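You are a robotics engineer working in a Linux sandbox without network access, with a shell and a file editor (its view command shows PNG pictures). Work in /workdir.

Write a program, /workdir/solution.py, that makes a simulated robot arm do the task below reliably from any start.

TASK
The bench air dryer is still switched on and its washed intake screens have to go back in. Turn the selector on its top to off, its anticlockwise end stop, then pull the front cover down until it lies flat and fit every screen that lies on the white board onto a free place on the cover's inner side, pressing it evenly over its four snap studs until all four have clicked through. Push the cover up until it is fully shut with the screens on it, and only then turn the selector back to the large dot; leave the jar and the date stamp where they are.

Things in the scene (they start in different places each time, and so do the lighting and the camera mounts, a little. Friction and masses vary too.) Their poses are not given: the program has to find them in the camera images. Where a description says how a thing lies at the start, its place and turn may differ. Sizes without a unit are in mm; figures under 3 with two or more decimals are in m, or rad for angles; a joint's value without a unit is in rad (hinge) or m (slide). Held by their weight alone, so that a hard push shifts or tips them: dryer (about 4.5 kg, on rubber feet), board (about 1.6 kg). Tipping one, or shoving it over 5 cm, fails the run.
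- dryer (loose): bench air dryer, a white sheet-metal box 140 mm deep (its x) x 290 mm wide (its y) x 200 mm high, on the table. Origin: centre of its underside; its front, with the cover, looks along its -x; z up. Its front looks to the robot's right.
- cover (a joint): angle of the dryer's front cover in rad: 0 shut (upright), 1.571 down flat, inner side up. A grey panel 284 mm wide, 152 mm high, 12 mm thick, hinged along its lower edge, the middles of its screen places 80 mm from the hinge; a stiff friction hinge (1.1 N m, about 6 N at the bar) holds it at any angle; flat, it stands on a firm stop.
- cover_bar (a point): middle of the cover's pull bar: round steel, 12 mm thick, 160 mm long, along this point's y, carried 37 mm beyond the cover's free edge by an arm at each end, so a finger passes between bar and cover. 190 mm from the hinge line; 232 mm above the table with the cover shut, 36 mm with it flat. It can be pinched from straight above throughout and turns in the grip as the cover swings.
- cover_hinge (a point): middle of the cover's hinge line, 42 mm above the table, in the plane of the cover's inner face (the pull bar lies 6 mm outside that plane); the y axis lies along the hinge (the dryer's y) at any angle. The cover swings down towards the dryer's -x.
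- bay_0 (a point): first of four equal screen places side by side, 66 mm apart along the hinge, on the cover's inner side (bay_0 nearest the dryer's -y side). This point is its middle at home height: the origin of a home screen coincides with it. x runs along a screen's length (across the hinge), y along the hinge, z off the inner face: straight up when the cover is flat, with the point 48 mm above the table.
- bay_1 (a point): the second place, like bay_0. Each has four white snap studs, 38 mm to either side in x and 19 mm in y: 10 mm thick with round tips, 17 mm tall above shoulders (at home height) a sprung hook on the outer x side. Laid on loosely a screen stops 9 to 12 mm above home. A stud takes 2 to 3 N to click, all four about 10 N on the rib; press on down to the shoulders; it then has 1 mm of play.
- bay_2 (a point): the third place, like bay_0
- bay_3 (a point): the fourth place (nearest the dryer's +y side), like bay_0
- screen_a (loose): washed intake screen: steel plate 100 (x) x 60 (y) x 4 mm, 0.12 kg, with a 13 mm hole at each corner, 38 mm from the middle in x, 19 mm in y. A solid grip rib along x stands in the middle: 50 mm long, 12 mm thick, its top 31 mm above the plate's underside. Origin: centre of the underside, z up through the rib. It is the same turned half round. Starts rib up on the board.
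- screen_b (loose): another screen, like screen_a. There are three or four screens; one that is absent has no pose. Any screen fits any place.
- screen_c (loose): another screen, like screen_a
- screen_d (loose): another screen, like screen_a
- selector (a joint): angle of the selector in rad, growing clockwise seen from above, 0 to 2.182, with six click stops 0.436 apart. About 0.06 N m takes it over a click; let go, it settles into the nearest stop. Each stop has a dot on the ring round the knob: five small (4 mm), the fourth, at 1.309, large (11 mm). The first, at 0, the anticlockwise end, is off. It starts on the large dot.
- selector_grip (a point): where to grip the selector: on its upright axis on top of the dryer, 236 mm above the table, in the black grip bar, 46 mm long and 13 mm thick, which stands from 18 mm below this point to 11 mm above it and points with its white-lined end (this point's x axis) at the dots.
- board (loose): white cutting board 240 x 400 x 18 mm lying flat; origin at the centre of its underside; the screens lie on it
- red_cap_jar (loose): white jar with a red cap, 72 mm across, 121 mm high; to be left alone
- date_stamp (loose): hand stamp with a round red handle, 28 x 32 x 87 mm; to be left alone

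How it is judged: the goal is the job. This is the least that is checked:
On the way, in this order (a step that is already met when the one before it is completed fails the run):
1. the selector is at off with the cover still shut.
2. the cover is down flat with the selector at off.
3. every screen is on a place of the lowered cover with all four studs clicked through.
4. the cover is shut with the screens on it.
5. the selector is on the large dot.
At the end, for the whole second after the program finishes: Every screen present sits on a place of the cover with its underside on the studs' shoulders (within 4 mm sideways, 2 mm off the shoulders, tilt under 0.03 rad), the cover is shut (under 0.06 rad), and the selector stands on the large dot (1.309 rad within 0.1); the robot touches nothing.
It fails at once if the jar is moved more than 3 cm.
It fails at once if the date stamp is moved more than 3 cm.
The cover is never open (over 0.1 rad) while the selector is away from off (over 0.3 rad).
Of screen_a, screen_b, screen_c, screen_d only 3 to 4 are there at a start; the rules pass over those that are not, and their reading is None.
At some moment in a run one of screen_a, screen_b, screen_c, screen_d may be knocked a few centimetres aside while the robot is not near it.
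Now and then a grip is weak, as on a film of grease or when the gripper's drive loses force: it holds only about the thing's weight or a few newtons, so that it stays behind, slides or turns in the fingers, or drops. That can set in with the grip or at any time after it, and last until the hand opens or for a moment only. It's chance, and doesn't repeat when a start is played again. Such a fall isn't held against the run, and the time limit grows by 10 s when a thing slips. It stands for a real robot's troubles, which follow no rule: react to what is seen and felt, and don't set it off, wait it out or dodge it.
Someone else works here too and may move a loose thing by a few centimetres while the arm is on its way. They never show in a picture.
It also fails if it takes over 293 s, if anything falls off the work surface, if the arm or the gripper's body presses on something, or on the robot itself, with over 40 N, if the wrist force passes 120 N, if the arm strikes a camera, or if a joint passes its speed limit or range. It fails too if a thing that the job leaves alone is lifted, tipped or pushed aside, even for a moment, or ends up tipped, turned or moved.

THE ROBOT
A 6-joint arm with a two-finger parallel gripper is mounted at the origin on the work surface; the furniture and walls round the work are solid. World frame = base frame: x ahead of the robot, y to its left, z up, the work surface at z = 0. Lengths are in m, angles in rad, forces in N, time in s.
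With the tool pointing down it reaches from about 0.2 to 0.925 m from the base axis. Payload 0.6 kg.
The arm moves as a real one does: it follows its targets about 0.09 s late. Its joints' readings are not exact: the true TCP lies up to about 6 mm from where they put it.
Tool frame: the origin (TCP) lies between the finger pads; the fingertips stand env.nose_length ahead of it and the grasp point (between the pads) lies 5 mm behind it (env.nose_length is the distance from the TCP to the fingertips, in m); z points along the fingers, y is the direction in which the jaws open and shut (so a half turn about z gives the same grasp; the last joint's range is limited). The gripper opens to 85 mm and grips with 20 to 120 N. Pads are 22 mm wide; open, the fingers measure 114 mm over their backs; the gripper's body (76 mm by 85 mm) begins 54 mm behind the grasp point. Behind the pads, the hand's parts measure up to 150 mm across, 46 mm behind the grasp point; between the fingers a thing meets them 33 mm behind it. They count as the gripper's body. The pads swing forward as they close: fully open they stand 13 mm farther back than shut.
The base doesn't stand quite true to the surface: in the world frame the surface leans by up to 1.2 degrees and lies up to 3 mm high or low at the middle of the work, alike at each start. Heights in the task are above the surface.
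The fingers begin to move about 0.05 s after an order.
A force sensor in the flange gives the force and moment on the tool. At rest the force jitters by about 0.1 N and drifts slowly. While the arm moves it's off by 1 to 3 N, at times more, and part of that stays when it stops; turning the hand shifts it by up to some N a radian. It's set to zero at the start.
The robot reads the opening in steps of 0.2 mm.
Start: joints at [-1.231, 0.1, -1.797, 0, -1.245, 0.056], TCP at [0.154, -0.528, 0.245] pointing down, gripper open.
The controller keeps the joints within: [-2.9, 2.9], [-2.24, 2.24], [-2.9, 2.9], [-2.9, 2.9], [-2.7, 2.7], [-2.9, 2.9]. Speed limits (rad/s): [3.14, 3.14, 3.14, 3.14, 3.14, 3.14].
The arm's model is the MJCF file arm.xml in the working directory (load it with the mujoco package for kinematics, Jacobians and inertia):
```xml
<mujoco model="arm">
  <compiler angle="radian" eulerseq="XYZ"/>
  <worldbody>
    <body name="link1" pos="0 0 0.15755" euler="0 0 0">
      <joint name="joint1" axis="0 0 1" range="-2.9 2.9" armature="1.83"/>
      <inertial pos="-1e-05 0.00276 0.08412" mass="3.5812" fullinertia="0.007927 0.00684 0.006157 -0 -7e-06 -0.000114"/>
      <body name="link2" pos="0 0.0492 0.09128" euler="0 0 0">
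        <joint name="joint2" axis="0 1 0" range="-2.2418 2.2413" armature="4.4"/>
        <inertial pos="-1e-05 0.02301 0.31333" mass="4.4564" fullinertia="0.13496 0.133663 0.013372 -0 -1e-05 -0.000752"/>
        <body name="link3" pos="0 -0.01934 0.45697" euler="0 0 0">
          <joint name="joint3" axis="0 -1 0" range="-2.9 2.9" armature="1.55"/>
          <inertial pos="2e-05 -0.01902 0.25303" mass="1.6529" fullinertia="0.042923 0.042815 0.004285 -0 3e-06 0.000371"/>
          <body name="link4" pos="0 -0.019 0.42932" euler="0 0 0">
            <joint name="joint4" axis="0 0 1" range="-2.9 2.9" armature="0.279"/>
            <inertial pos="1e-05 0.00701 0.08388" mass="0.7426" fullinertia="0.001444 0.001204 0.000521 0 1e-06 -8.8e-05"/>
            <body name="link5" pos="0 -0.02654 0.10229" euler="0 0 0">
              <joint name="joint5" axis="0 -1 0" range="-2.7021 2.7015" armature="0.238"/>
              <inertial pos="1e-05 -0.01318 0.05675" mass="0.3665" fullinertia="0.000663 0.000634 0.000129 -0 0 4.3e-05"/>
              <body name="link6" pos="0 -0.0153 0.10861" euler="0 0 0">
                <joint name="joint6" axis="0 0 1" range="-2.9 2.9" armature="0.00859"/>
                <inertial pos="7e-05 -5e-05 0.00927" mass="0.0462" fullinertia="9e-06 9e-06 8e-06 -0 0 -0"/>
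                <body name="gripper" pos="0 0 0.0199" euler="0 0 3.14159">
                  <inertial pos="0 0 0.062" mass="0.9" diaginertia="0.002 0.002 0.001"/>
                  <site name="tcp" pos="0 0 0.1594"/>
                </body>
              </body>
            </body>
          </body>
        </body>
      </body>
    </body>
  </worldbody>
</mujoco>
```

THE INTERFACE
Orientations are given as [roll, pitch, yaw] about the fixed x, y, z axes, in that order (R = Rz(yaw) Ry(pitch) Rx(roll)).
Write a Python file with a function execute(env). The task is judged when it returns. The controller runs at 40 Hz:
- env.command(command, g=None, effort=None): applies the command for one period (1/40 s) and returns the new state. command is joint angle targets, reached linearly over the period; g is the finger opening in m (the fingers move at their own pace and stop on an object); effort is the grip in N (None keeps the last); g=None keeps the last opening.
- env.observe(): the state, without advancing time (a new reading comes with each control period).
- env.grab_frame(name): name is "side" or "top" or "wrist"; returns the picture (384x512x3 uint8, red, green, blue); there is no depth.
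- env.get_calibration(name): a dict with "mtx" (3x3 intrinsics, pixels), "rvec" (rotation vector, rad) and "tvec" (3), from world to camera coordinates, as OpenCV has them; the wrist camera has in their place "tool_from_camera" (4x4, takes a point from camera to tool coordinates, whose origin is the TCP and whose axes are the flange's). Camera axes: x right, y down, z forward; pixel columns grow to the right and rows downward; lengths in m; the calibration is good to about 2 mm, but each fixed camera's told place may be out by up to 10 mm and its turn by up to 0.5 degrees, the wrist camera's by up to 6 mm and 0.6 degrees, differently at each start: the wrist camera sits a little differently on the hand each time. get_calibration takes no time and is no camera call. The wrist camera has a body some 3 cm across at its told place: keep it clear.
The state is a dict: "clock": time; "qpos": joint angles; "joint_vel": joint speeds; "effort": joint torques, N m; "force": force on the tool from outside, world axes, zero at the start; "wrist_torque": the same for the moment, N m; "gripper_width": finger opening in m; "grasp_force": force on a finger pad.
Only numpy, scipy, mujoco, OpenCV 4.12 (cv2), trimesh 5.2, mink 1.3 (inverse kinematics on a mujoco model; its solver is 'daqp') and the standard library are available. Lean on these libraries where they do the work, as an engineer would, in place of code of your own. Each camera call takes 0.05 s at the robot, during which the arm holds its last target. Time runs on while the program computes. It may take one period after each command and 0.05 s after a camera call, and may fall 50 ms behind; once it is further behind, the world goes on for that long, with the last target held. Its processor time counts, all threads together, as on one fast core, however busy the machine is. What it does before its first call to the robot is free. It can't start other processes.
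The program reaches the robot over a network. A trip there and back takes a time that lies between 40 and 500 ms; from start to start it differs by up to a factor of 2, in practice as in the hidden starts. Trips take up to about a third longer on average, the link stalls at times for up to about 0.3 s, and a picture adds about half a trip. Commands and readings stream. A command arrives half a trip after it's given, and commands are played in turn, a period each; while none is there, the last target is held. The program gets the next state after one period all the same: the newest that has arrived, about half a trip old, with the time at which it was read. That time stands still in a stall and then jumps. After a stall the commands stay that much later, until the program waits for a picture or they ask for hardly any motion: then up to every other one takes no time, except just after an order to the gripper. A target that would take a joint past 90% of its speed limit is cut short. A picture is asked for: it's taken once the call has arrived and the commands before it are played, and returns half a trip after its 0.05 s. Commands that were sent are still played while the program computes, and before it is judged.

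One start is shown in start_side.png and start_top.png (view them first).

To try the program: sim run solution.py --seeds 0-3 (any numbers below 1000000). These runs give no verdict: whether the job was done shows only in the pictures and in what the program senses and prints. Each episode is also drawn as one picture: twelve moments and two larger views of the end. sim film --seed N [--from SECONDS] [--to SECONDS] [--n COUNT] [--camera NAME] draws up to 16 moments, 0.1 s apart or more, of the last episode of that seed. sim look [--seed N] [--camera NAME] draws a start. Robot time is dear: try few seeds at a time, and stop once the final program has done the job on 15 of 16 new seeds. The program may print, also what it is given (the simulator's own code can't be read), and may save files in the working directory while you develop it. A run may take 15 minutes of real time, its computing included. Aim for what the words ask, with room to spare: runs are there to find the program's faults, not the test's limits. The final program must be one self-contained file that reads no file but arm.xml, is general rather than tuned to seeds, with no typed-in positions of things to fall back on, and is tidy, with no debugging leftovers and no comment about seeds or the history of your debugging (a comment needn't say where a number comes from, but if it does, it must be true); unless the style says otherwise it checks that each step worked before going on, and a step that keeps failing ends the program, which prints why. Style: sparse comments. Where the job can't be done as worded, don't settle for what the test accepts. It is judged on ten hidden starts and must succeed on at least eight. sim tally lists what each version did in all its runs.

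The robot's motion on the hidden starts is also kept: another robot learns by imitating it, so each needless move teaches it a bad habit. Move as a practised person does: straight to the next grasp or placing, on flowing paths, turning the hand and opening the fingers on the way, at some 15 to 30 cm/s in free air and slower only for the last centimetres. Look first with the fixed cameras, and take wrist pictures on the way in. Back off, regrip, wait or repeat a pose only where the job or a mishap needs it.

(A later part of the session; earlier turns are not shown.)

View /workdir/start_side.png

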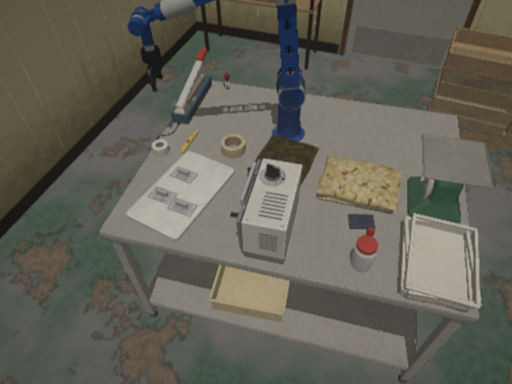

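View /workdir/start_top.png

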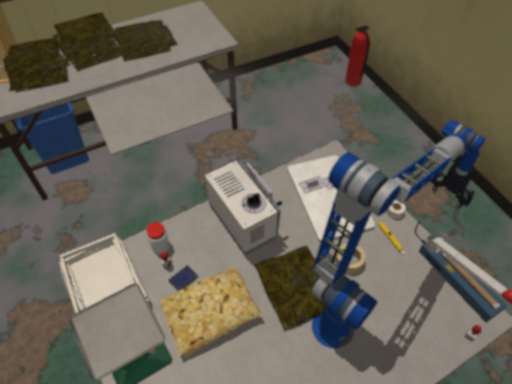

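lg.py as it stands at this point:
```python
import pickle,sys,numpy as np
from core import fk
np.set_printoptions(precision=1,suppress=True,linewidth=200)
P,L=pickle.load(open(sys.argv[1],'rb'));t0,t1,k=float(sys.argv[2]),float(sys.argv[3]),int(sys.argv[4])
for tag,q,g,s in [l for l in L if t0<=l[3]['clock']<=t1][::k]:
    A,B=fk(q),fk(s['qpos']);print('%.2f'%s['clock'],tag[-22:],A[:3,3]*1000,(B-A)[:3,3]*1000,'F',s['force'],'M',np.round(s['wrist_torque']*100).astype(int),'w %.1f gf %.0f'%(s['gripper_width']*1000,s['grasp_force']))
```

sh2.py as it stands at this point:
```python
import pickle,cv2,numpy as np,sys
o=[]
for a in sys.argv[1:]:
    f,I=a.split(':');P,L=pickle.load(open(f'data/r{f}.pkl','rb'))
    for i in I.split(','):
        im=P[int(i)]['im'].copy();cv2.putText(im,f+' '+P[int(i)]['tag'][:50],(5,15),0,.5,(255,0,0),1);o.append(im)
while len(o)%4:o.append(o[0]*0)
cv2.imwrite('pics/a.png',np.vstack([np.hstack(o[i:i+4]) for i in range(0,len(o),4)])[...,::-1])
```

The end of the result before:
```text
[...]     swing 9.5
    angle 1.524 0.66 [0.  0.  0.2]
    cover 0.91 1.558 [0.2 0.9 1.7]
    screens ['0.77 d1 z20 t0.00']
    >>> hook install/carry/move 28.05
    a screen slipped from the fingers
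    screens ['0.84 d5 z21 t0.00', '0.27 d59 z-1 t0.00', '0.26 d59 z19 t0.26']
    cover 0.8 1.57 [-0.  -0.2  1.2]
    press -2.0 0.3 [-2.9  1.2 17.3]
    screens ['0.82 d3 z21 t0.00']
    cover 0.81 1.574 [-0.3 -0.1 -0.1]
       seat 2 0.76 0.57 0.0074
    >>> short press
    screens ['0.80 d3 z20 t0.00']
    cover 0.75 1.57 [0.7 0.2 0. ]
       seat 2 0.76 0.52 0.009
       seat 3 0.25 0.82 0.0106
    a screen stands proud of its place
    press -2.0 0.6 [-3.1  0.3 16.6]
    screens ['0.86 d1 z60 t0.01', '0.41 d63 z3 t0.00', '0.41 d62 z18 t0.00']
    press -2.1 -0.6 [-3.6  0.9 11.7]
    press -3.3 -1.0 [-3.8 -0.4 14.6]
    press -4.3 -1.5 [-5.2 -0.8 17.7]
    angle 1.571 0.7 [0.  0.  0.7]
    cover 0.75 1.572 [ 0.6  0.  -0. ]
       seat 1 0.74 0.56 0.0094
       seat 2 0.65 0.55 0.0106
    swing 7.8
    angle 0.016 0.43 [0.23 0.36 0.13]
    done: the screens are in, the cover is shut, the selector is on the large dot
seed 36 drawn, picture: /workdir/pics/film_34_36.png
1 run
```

```bash
cd /workdir; python - <<'E'
import pickle
for f in('3030','5415','6957'):
    P,L=pickle.load(open(f'data/r{f}.pkl','rb'));print(f,[p['tag'][:30] for p in P[-7:]])
E
python lg.py data/r5415.pkl 15.5 20 5 | cut -c1-130; python lg.py data/r3030.pkl 53 63 8 | cut -c1-130;  python lg.py data/r6957.pkl 72 79 6 | cut -c1-130
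```

```bash
cd /workdir; sed -i 's/P\[int(i)\]/P[int(i)]/' sh2.py; python sh2.py 3030:-5,-4,-3,-2 5415:-1 6957:-2,-1,-8,-7,-6,-5; sim film --seed 2 --from 15 --to 19.7 --n 12 --camera side
```

View /workdir/pics/a.png

```text
3030 ['14 47.0 fit_screens/install/lo', '15 51.2 look_at_cover/look', '16 54.5 swing_cover/look_at_co', '17 60.1 turn_selector/look', '18 61.2 turn_selector/look', '19 65.8 turn_selector/look', '20 69.6 turn_selector/look']
5415 ['0 0.2 __init__', '1 0.4 __init__', '2 3.2 find_screens/look', '3 5.8 turn_selector/look', '4 9.6 turn_selector/look', '5 13.1 turn_selector/look', '6 17.6 swing_cover/look_at_cov']
6957 ['15 53.4 fit_screens/take/inspe', '16 55.7 fit_screens/take/inspe', '17 59.9 fit_screens/take/inspe', '18 63.6 fit_screens/install/lo', '19 69.6 look_at_cover/look', '20 74.0 swing_cover/look_at_co', '21 76.4 swing_cover/look_at_co']
15.50 ng_cover/pull_bar/move [500.7  41.6 207.2] [ 0.1 36.2 17.4] F [-4.8  7.8  7.1] M [143  73  -7] w 10.3 gf 41
15.62 ng_cover/pull_bar/move [500.8  24.  195.2] [ 0.2 33.6 21.6] F [-4.2  5.8  8.1] M [126  74  -3] w 10.3 gf 40
15.75 ng_cover/pull_bar/move [500.8   8.  181.3] [ 0.3 30.9 24.7] F [-4.   6.6  5.5] M [120  59  -8] w 10.3 gf 40
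15.88 ng_cover/pull_bar/move [500.9  -6.4 165.8] [ 0.4 27.8 27.7] F [-2.2  4.9  5. ] M [64 31 -2] w 11.8 gf 7
16.00 ng_cover/pull_bar/move [500.9 -17.3 151.4] [ 0.9 22.2 26.9] F [-0.5  3.2  3.4] M [50 -2 -2] w 29.8 gf 2
16.12 /pull_bar/release/hold [500.9 -18.  150.5] [ 0.4  8.3 10.8] F [-0.4  4.   2.5] M [45 -2 -2] w 48.5 gf 1
16.24 /pull_bar/release/hold [500.9 -18.  150.5] [-0.5  0.4 -0.4] F [ 2.9  7.9 -3. ] M [ 92 -42  -9] w 56.4 gf 3
16.37 k_at_cover/travel/move [500.9 -18.  152.4] [-1.2  2.7 -4.7] F [ 2.  17.5 -9.5] M [226 -36  -7] w 38.2 gf 8
16.49 k_at_cover/travel/move [500.9 -18.  164.9] [ -1.7   2.6 -17.4] F [ 1.9 14.1 -6.9] M [181 -33  -5] w 32.2 gf 6
16.62 k_at_cover/travel/move [500.9 -18.  191.4] [ -2.9   2.6 -41.5] F [  1.7  12.7 -11.9] M [150 -39  -8] w 32.2 gf 5
16.75 k_at_cover/travel/move [500.9 -17.7 224.4] [ -4.5   2.2 -59.3] F [-1.3  9.5 -8.9] M [133  -1  -4] w 32.2 gf 4
16.79 k_at_cover/travel/move [500.9 -12.9 246.1] [ -4.4  -2.7 -72.5] F [-0.9  8.8 -9.1] M [130   2  -3] w 32.2 gf 4
17.00 k_at_cover/travel/move [500.9  -0.3 251.4] [  0.8 -18.2 -28.3] F [0.5 1.2 0.9] M [ 1 -3  0] w 31.9 gf 0
17.12 k_at_cover/travel/move [500.9   7.1 251.5] [ -1.8 -24.8 -20.5] F [-1.3  1.8 -2.3] M [-3  4 -1] w 31.9 gf 0
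17.24 ook_at_cover/look/hold [500.9   7.6 251.5] [ -0.1 -18.6  -4. ] F [0.  1.5 1.1] M [-4 -2  0] w 31.9 gf 0
17.92 er/pull_bar/grasp/move [500.9   7.6 251.3] [0.  0.4 0.2] F [-0.2  1.2 -0.3] M [0 0 0] w 31.9 gf 0
18.05 er/pull_bar/grasp/move [500.8   6.  246.5] [0.1 1.8 5. ] F [ 0.1  1.5 -0.3] M [-1  0  0] w 31.9 gf 0
18.17 er/pull_bar/grasp/move [500.7   0.4 229.2] [ 0.1  6.9 21.4] F [0.3 1.7 0.5] M [0 0 1] w 31.9 gf 0
18.29 er/pull_bar/grasp/move [500.4  -9.1 199.6] [ 0.9 13.6 42.7] F [-0.1  2.6  1.4] M [ 1  0 -1] w 31.9 gf 0
18.41 er/pull_bar/grasp/move [500.1 -19.8 166.4] [ 1.1 17.9 55.6] F [-0.3  2.4  0.8] M [0 0 0] w 31.9 gf 0
18.55 er/pull_bar/grasp/move [499.9 -28.7 137.2] [ 0.5 15.2 48.5] F [-0.5  3.3 -1.4] M [-1  0 -1] w 31.9 gf 0
18.67 er/pull_bar/grasp/move [499.8 -31.4 120.1] [ 0.3  8.7 35.4] F [0.6 3.3 2.5] M [47 -1  0] w 31.9 gf 1
18.79 er/pull_bar/grasp/move [499.8 -31.6 112.3] [-0.5  2.  17.3] F [0.5 4.6 2.6] M [37 -1  0] w 31.9 gf 1
18.92 er/pull_bar/grasp/move [499.8 -31.6 105.5] [-1.1 -0.  10.5] F [-0.7  2.  -0.5] M [-3  0 -2] w 31.9 gf 0
18.97 er/pull_bar/grasp/move [499.8 -31.6  98.9] [-0.9 -0.1 14.5] F [-0.7  5.6  1. ] M [43  4  1] w 31.9 gf 0
19.17 er/pull_bar/grasp/move [499.8 -31.6  95.8] [ 0.2  0.  10.3] F [-0.5  5.5  1.6] M [48 -4 -1] w 31.9 gf 0
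19.29 er/pull_bar/grasp/grip [499.8 -31.6  95.7] [0.4 0.1 9.3] F [-0.6  5.2  2.4] M [47  3  0] w 31.9 gf 0
19.42 er/pull_bar/grasp/grip [499.8 -31.6  95.7] [0.5 0.1 3.5] F [-0.2  3.7  1.7] M [30 -6  2] w 31.9 gf 0
19.54 er/pull_bar/grasp/grip [499.8 -31.6  95.7] [-0.   0.1  0. ] F [0.4 6.7 1.2] M [ 56 -11   4] w 30.7 gf 0
53.02 ng_cover/pull_bar/move [555.6 -96.   63.8] [ -0.2  -0.9 -24.9] F [ 10.2   0.8 -11.8] M [  25 -119    2] w 10.3 gf 39
53.22 ng_cover/pull_bar/move [554.9 -89.6  97.1] [ -1.5  -6.5 -34.8] F [ 4.2 -1.9 -0.2] M [ -5 -12   4] w 15.1 gf 0
53.42 /pull_bar/release/hold [554.7 -86.6 107.3] [-0.  -3.2 -7.3] F [ 4.6 -0.7  0.4] M [ -1 -15   5] w 46.1 gf 0
53.62 k_at_cover/travel/move [554.7 -86.6 107.7] [ 0.6 -0.4  0.7] F [ 4.9 -0.8  0.5] M [ -3 -14   4] w 32.4 gf 0
53.83 k_at_cover/travel/move [554.7 -86.9 124.9] [ -0.4  -0.1 -17.1] F [ 4.4 -0.6 -0.6] M [ -1 -15   5] w 31.9 gf 0
54.02 k_at_cover/travel/move [555.5 -95.  137. ] [ -1.7   8.  -11.1] F [ 5.  -1.2  0.2] M [  1 -14   4] w 31.9 gf 0
54.23 ook_at_cover/look/hold [555.6 -96.3 137. ] [0.8 1.5 1.5] F [ 4.8 -0.5  0.3] M [ -3 -15   4] w 31.9 gf 0
54.88 er/pull_bar/grasp/move [555.4 -96.4 131.8] [0.3 0.1 5.2] F [ 4.5 -0.8  0.3] M [ -3 -15   4] w 31.9 gf 0
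55.08 er/pull_bar/grasp/move [554.4 -96.9  97.2] [ 1.8  0.5 32.3] F [ 5.4 -1.   1.3] M [ -4 -16   5] w 31.9 gf 0
55.27 er/pull_bar/grasp/move [553.9 -97.2  67.3] [ 0.5  0.3 25.6] F [ 4.6 -1.   0. ] M [ -3 -14   4] w 31.9 gf 0
55.47 er/pull_bar/grasp/move [553.9 -97.2  55.3] [-1.2  0.2 10.1] F [ 3.7 -1.3 -0.3] M [ -5 -14   5] w 31.9 gf 0
55.67 er/pull_bar/grasp/move [553.9 -97.2  46. ] [ 0.4 -0.   9. ] F [ 4.3 -1.2 -0.1] M [ -3 -16   4] w 31.9 gf 0
55.88 er/pull_bar/grasp/grip [553.9 -97.2  45.6] [-0.2  0.   0.2] F [ 4.6 -0.7  0.3] M [ -3 -14   4] w 31.9 gf 0
56.08 ng_cover/pull_bar/move [553.9 -97.2  45.8] [-0.2  0.6 -0.3] F [4.4 0.9 0.9] M [26 -4  6] w 10.6 gf 39
56.27 ng_cover/pull_bar/move [553.8 -96.8  59.8] [ -0.1   0.2 -14.4] F [ 5.7  1.5 -1.2] M [ 40 -27   5] w 10.6 gf 39
56.48 ng_cover/pull_bar/move [553.4 -92.6  93. ] [ -2.   -3.1 -34.3] F [  9.    4.7 -15.6] M [ 62 -98  -4] w 10.6 gf 39
56.67 ng_cover/pull_bar/move [552.5 -82.7 125.4] [ -2.6  -6.4 -34.6] F [  6.5   8.9 -16.7] M [141 -66  -2] w 10.6 gf 39
56.88 ng_cover/pull_bar/move [551.1 -67.4 155.7] [ -3.3 -10.6 -33.9] F [  6.3   8.8 -20.1] M [139 -59  -6] w 10.6 gf 39
57.07 ng_cover/pull_bar/move [549.2 -47.  182.8] [ -3.3 -16.1 -33.2] F [  4.9   7.9 -22.1] M [119 -54  -9] w 10.6 gf 39
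57.27 ng_cover/pull_bar/move [547.  -22.3 206. ] [ -2.4 -22.6 -28.6] F [  4.1   1.4 -15.9] M [  7 -20  -7] w 10.6 gf 39
57.48 ng_cover/pull_bar/move [544.4   6.  224.5] [ -0.8 -28.3 -18.7] F [ -3.2  -7.6 -10.1] M [-142  102   -6] w 10.6 gf 39
57.67 ng_cover/pull_bar/move [541.5  37.  237.7] [  0.1 -33.7 -11.4] F [ -4.8 -10.8  -7. ] M [-194  137   -9] w 10.6 gf 39
57.88 ng_cover/pull_bar/move [539.8  56.4 242.9] [ -1.  -21.3  -5.6] F [ -1.9  -7.6 -13.5] M [-135   88   -7] w 10.6 gf 39
58.08 ng_cover/pull_bar/move [539.1  64.  244.5] [ -1.9 -10.6  -2.9] F [ -1.4  -7.2 -12.8] M [-137   84   -8] w 10.6 gf 39
58.27 _cover/pull_bar/settle [538.8  66.6 245. ] [-2.3 -6.7 -2.3] F [ -1.3  -8.5 -12.4] M [-155   78   -7] w 10.6 gf 39
58.48 _cover/pull_bar/settle [538.8  66.6 245. ] [-2.5 -4.1 -1.8] F [ -1.2  -7.7 -12.8] M [-142   79   -6] w 10.6 gf 39
58.67 /pull_bar/release/hold [538.8  66.6 245. ] [-2.5 -4.  -1.7] F [ -1.1  -7.9 -12.8] M [-141   77   -6] w 10.6 gf 39
58.88 n_selector/travel/move [538.8  66.6 246. ] [ 1.9 -2.3  2. ] F [ 4.4 -1.1  0.1] M [ -4 -15   4] w 31.9 gf 0
59.08 n_selector/travel/move [538.3  67.1 266.3] [  1.7  -0.7 -17.3] F [ 4.5 -1.2 -0.8] M [ -3 -13   5] w 31.9 gf 0
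59.27 n_selector/travel/move [524.5  80.  285.4] [ 13.4 -12.1 -16. ] F [ 4.1 -1.7 -0.4] M [ -7 -18   5] w 31.9 gf 0
59.48 n_selector/travel/move [499.4 103.3 295.4] [ 24.2 -20.9  -6.9] F [ 3.6 -1.3  0.7] M [ -8 -17   4] w 31.9 gf 0
59.67 n_selector/travel/move [486.4 115.5 300.5] [ 12.5 -10.2  -2.2] F [ 4.4 -1.1 -0. ] M [ -9 -10   3] w 31.9 gf 0
59.88 urn_selector/look/hold [485.4 116.4 300.9] [ 1.4 -0.3  2.5] F [ 2.6 -2.  -0.4] M [-10  -9   2] w 31.9 gf 0
60.40 n_selector/travel/move [483.  117.8 299.6] [ 2.4 -1.1  1.5] F [ 3.2 -1.6 -0.2] M [-11 -10   2] w 31.9 gf 0
60.60 n_selector/travel/move [461.9 130.2 287.3] [ 20.1 -12.1  10.7] F [ 3.5 -2.3 -0.1] M [-13 -16   2] w 31.9 gf 0
60.80 n_selector/travel/move [449.  137.8 277.7] [10.9 -7.1  7.7] F [ 2.2 -0.5 -0.5] M [-3 -7  2] w 31.9 gf 0
61.00 urn_selector/look/hold [449.  137.8 277.1] [-0.5  0.4 -0.1] F [ 2.7 -1.5 -0.7] M [-3 -8  4] w 31.9 gf 0
61.65 er/pull_bar/grasp/move [453.5 133.3 276.3] [-4.5  4.3  0.9] F [ 2.7 -1.4  0.4] M [-5 -9  2] w 31.9 gf 0
61.86 er/pull_bar/grasp/move [477.1 109.9 271.8] [-22.   21.9   4.5] F [ 3.3 -0.4 -0.4] M [ 1 -5  1] w 31.9 gf 0
62.05 er/pull_bar/grasp/move [510.1  77.2 265.5] [-31.3  31.5   6.4] F [ 2.6 -0.2 -2.2] M [-1 -9  3] w 31.9 gf 0
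62.26 er/pull_bar/grasp/move [534.   53.4 257.8] [-21.   21.    7.3] F [ 3.1 -2.4 -0.3] M [ -4 -14   3] w 31.9 gf 0
62.46 er/pull_bar/grasp/move [537.5  49.9 242.8] [-2.1  2.2 13.4] F [ 5.5 -1.3  0.2] M [ -8 -19   5] w 31.9 gf 0
62.66 er/pull_bar/grasp/move [537.5  49.9 231. ] [ 0.3 -0.6 10.8] F [ 4.9 -1.1 -0. ] M [ -3 -14   4] w 31.9 gf 0
62.86 er/pull_bar/grasp/grip [537.5  49.9 226.3] [ 0.  -0.3  4.2] F [ 4.1 -0.9  0.7] M [ -5 -12   5] w 31.9 gf 0
72.01 ng_cover/pull_bar/move [ 522.7 -167.9  155. ] [  0.5 -18.  -31.8] F [ -4.9 -11.  -10.1] M [-160  -35    3] w 10.3 gf 39
72.16 ng_cover/pull_bar/move [ 521.1 -152.2  175. ] [  0.9 -22.2 -29.1] F [ -5.6 -11.8  -9.9] M [-185  -26    4] w 10.3 gf 39
72.31 ng_cover/pull_bar/move [ 519.2 -134.1  192.8] [  1.3 -26.1 -26. ] F [ -5.2 -12.1  -7. ] M [-193  -24    3] w 10.3 gf 39
72.46 ng_cover/pull_bar/move [ 517.1 -113.7  208. ] [  1.7 -29.5 -22.2] F [ -6.7 -10.3  -7.4] M [-133    8    5] w 13.7 gf 4
72.61 /pull_bar/release/hold [ 515.8 -101.1  215.7] [  0.5 -21.8 -14. ] F [ -8.1 -10.6  -4.4] M [-129   16    6] w 36.0 gf 3
72.76 /pull_bar/release/hold [ 515.8 -101.1  215.7] [-0.  -1.7 -0.8] F [-7.9 -3.6  0. ] M [-8 28  7] w 57.4 gf 0
72.91 k_at_cover/travel/move [ 515.8 -101.1  216.7] [ 0.2  0.9 -0.3] F [-8.5 -4.2 -0.1] M [-14  28   6] w 37.0 gf 0
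73.06 k_at_cover/travel/move [ 515.8 -101.1  230. ] [ -0.    0.7 -13.9] F [-7.9 -4.4 -0.2] M [-14  27   6] w 31.9 gf 0
73.21 k_at_cover/travel/move [ 516.4 -106.7  251.6] [ -1.4   6.  -29.1] F [-8.4 -4.1 -0.7] M [-16  28   7] w 31.9 gf 0
73.36 k_at_cover/travel/move [ 518.6 -128.1  257.2] [ -2.4  24.6 -11.6] F [-8.5 -4.2 -0.3] M [-10  27   7] w 31.9 gf 0
73.51 k_at_cover/travel/move [ 519.9 -140.3  257.2] [-1.  19.8  1.6] F [-7.4 -3.7  0.4] M [-13  27   7] w 31.9 gf 0
73.66 ook_at_cover/look/hold [ 520.  -141.   257.2] [-0.4  2.1  0.3] F [-7.7 -4.5  0.8] M [-19  26   6] w 31.9 gf 0
74.34 er/pull_bar/grasp/move [ 520.  -141.3  256.3] [-0.   0.2  0.6] F [-8.1 -4.   0.3] M [-14  29   7] w 31.9 gf 0
74.38 er/pull_bar/grasp/move [ 520.2 -144.5  243.3] [-0.2  3.5 13.7] F [-8.2 -4.4  0.3] M [-14  28   7] w 31.9 gf 0
74.64 er/pull_bar/grasp/move [ 520.7 -152.5  211. ] [-0.3 11.4 45.9] F [-8.  -4.   0.6] M [-13  29   7] w 31.9 gf 0
74.79 er/pull_bar/grasp/move [ 521.3 -162.5  170.4] [-0.1 19.9 80.4] F [-9.1 -2.8  0.8] M [-11  27   6] w 31.9 gf 0
74.94 er/pull_bar/grasp/move [ 521.8 -170.2  136.2] [-0.4 21.1 87.6] F [-8.1 -4.1  0.3] M [-12  27   7] w 31.9 gf 0
75.08 er/pull_bar/grasp/move [ 521.9 -171.8  120.5] [ 1.4  5.1 72.2] F [-19.  -30.1  31.7] M [-481  226   22] w 31.9 gf 15
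75.22 er/pull_bar/grasp/move [ 521.9 -171.8  123.2] [ 3.3 -0.6 32.1] F [-7.7 -2.9 -0.6] M [-2 21  6] w 31.9 gf 0
75.39 er/pull_bar/grasp/move [ 521.9 -171.8  132.4] [ -1.5   0.2 -10.2] F [-7.1 -3.9 -0.7] M [-14  28   7] w 31.9 gf 0
75.54 k_at_cover/travel/move [ 521.9 -171.8  134.1] [ -0.7   0.  -13.9] F [-7.7 -4.  -0.7] M [-14  26   6] w 31.9 gf 0
75.69 k_at_cover/travel/move [ 521.9 -171.7  147.4] [ -0.1   0.1 -17.4] F [-8.5 -5.1 -0.1] M [-16  28   7] w 31.9 gf 0
75.84 k_at_cover/travel/move [ 521.9 -171.8  167.7] [  0.6   0.  -33.4] F [-7.9 -3.9 -0.3] M [-13  27   6] w 31.9 gf 0
75.99 k_at_cover/travel/move [ 521.9 -171.8  172.1] [ -0.8   0.4 -31.4] F [-8.2 -4.4 -1.2] M [-14  29   7] w 31.9 gf 0
76.13 ook_at_cover/look/hold [ 521.9 -171.8  172.1] [  0.1   0.1 -10.5] F [-9.  -4.4  0.5] M [-14  28   6] w 31.9 gf 0
```

```text
picture: /workdir/pics/part_1_2.png
```

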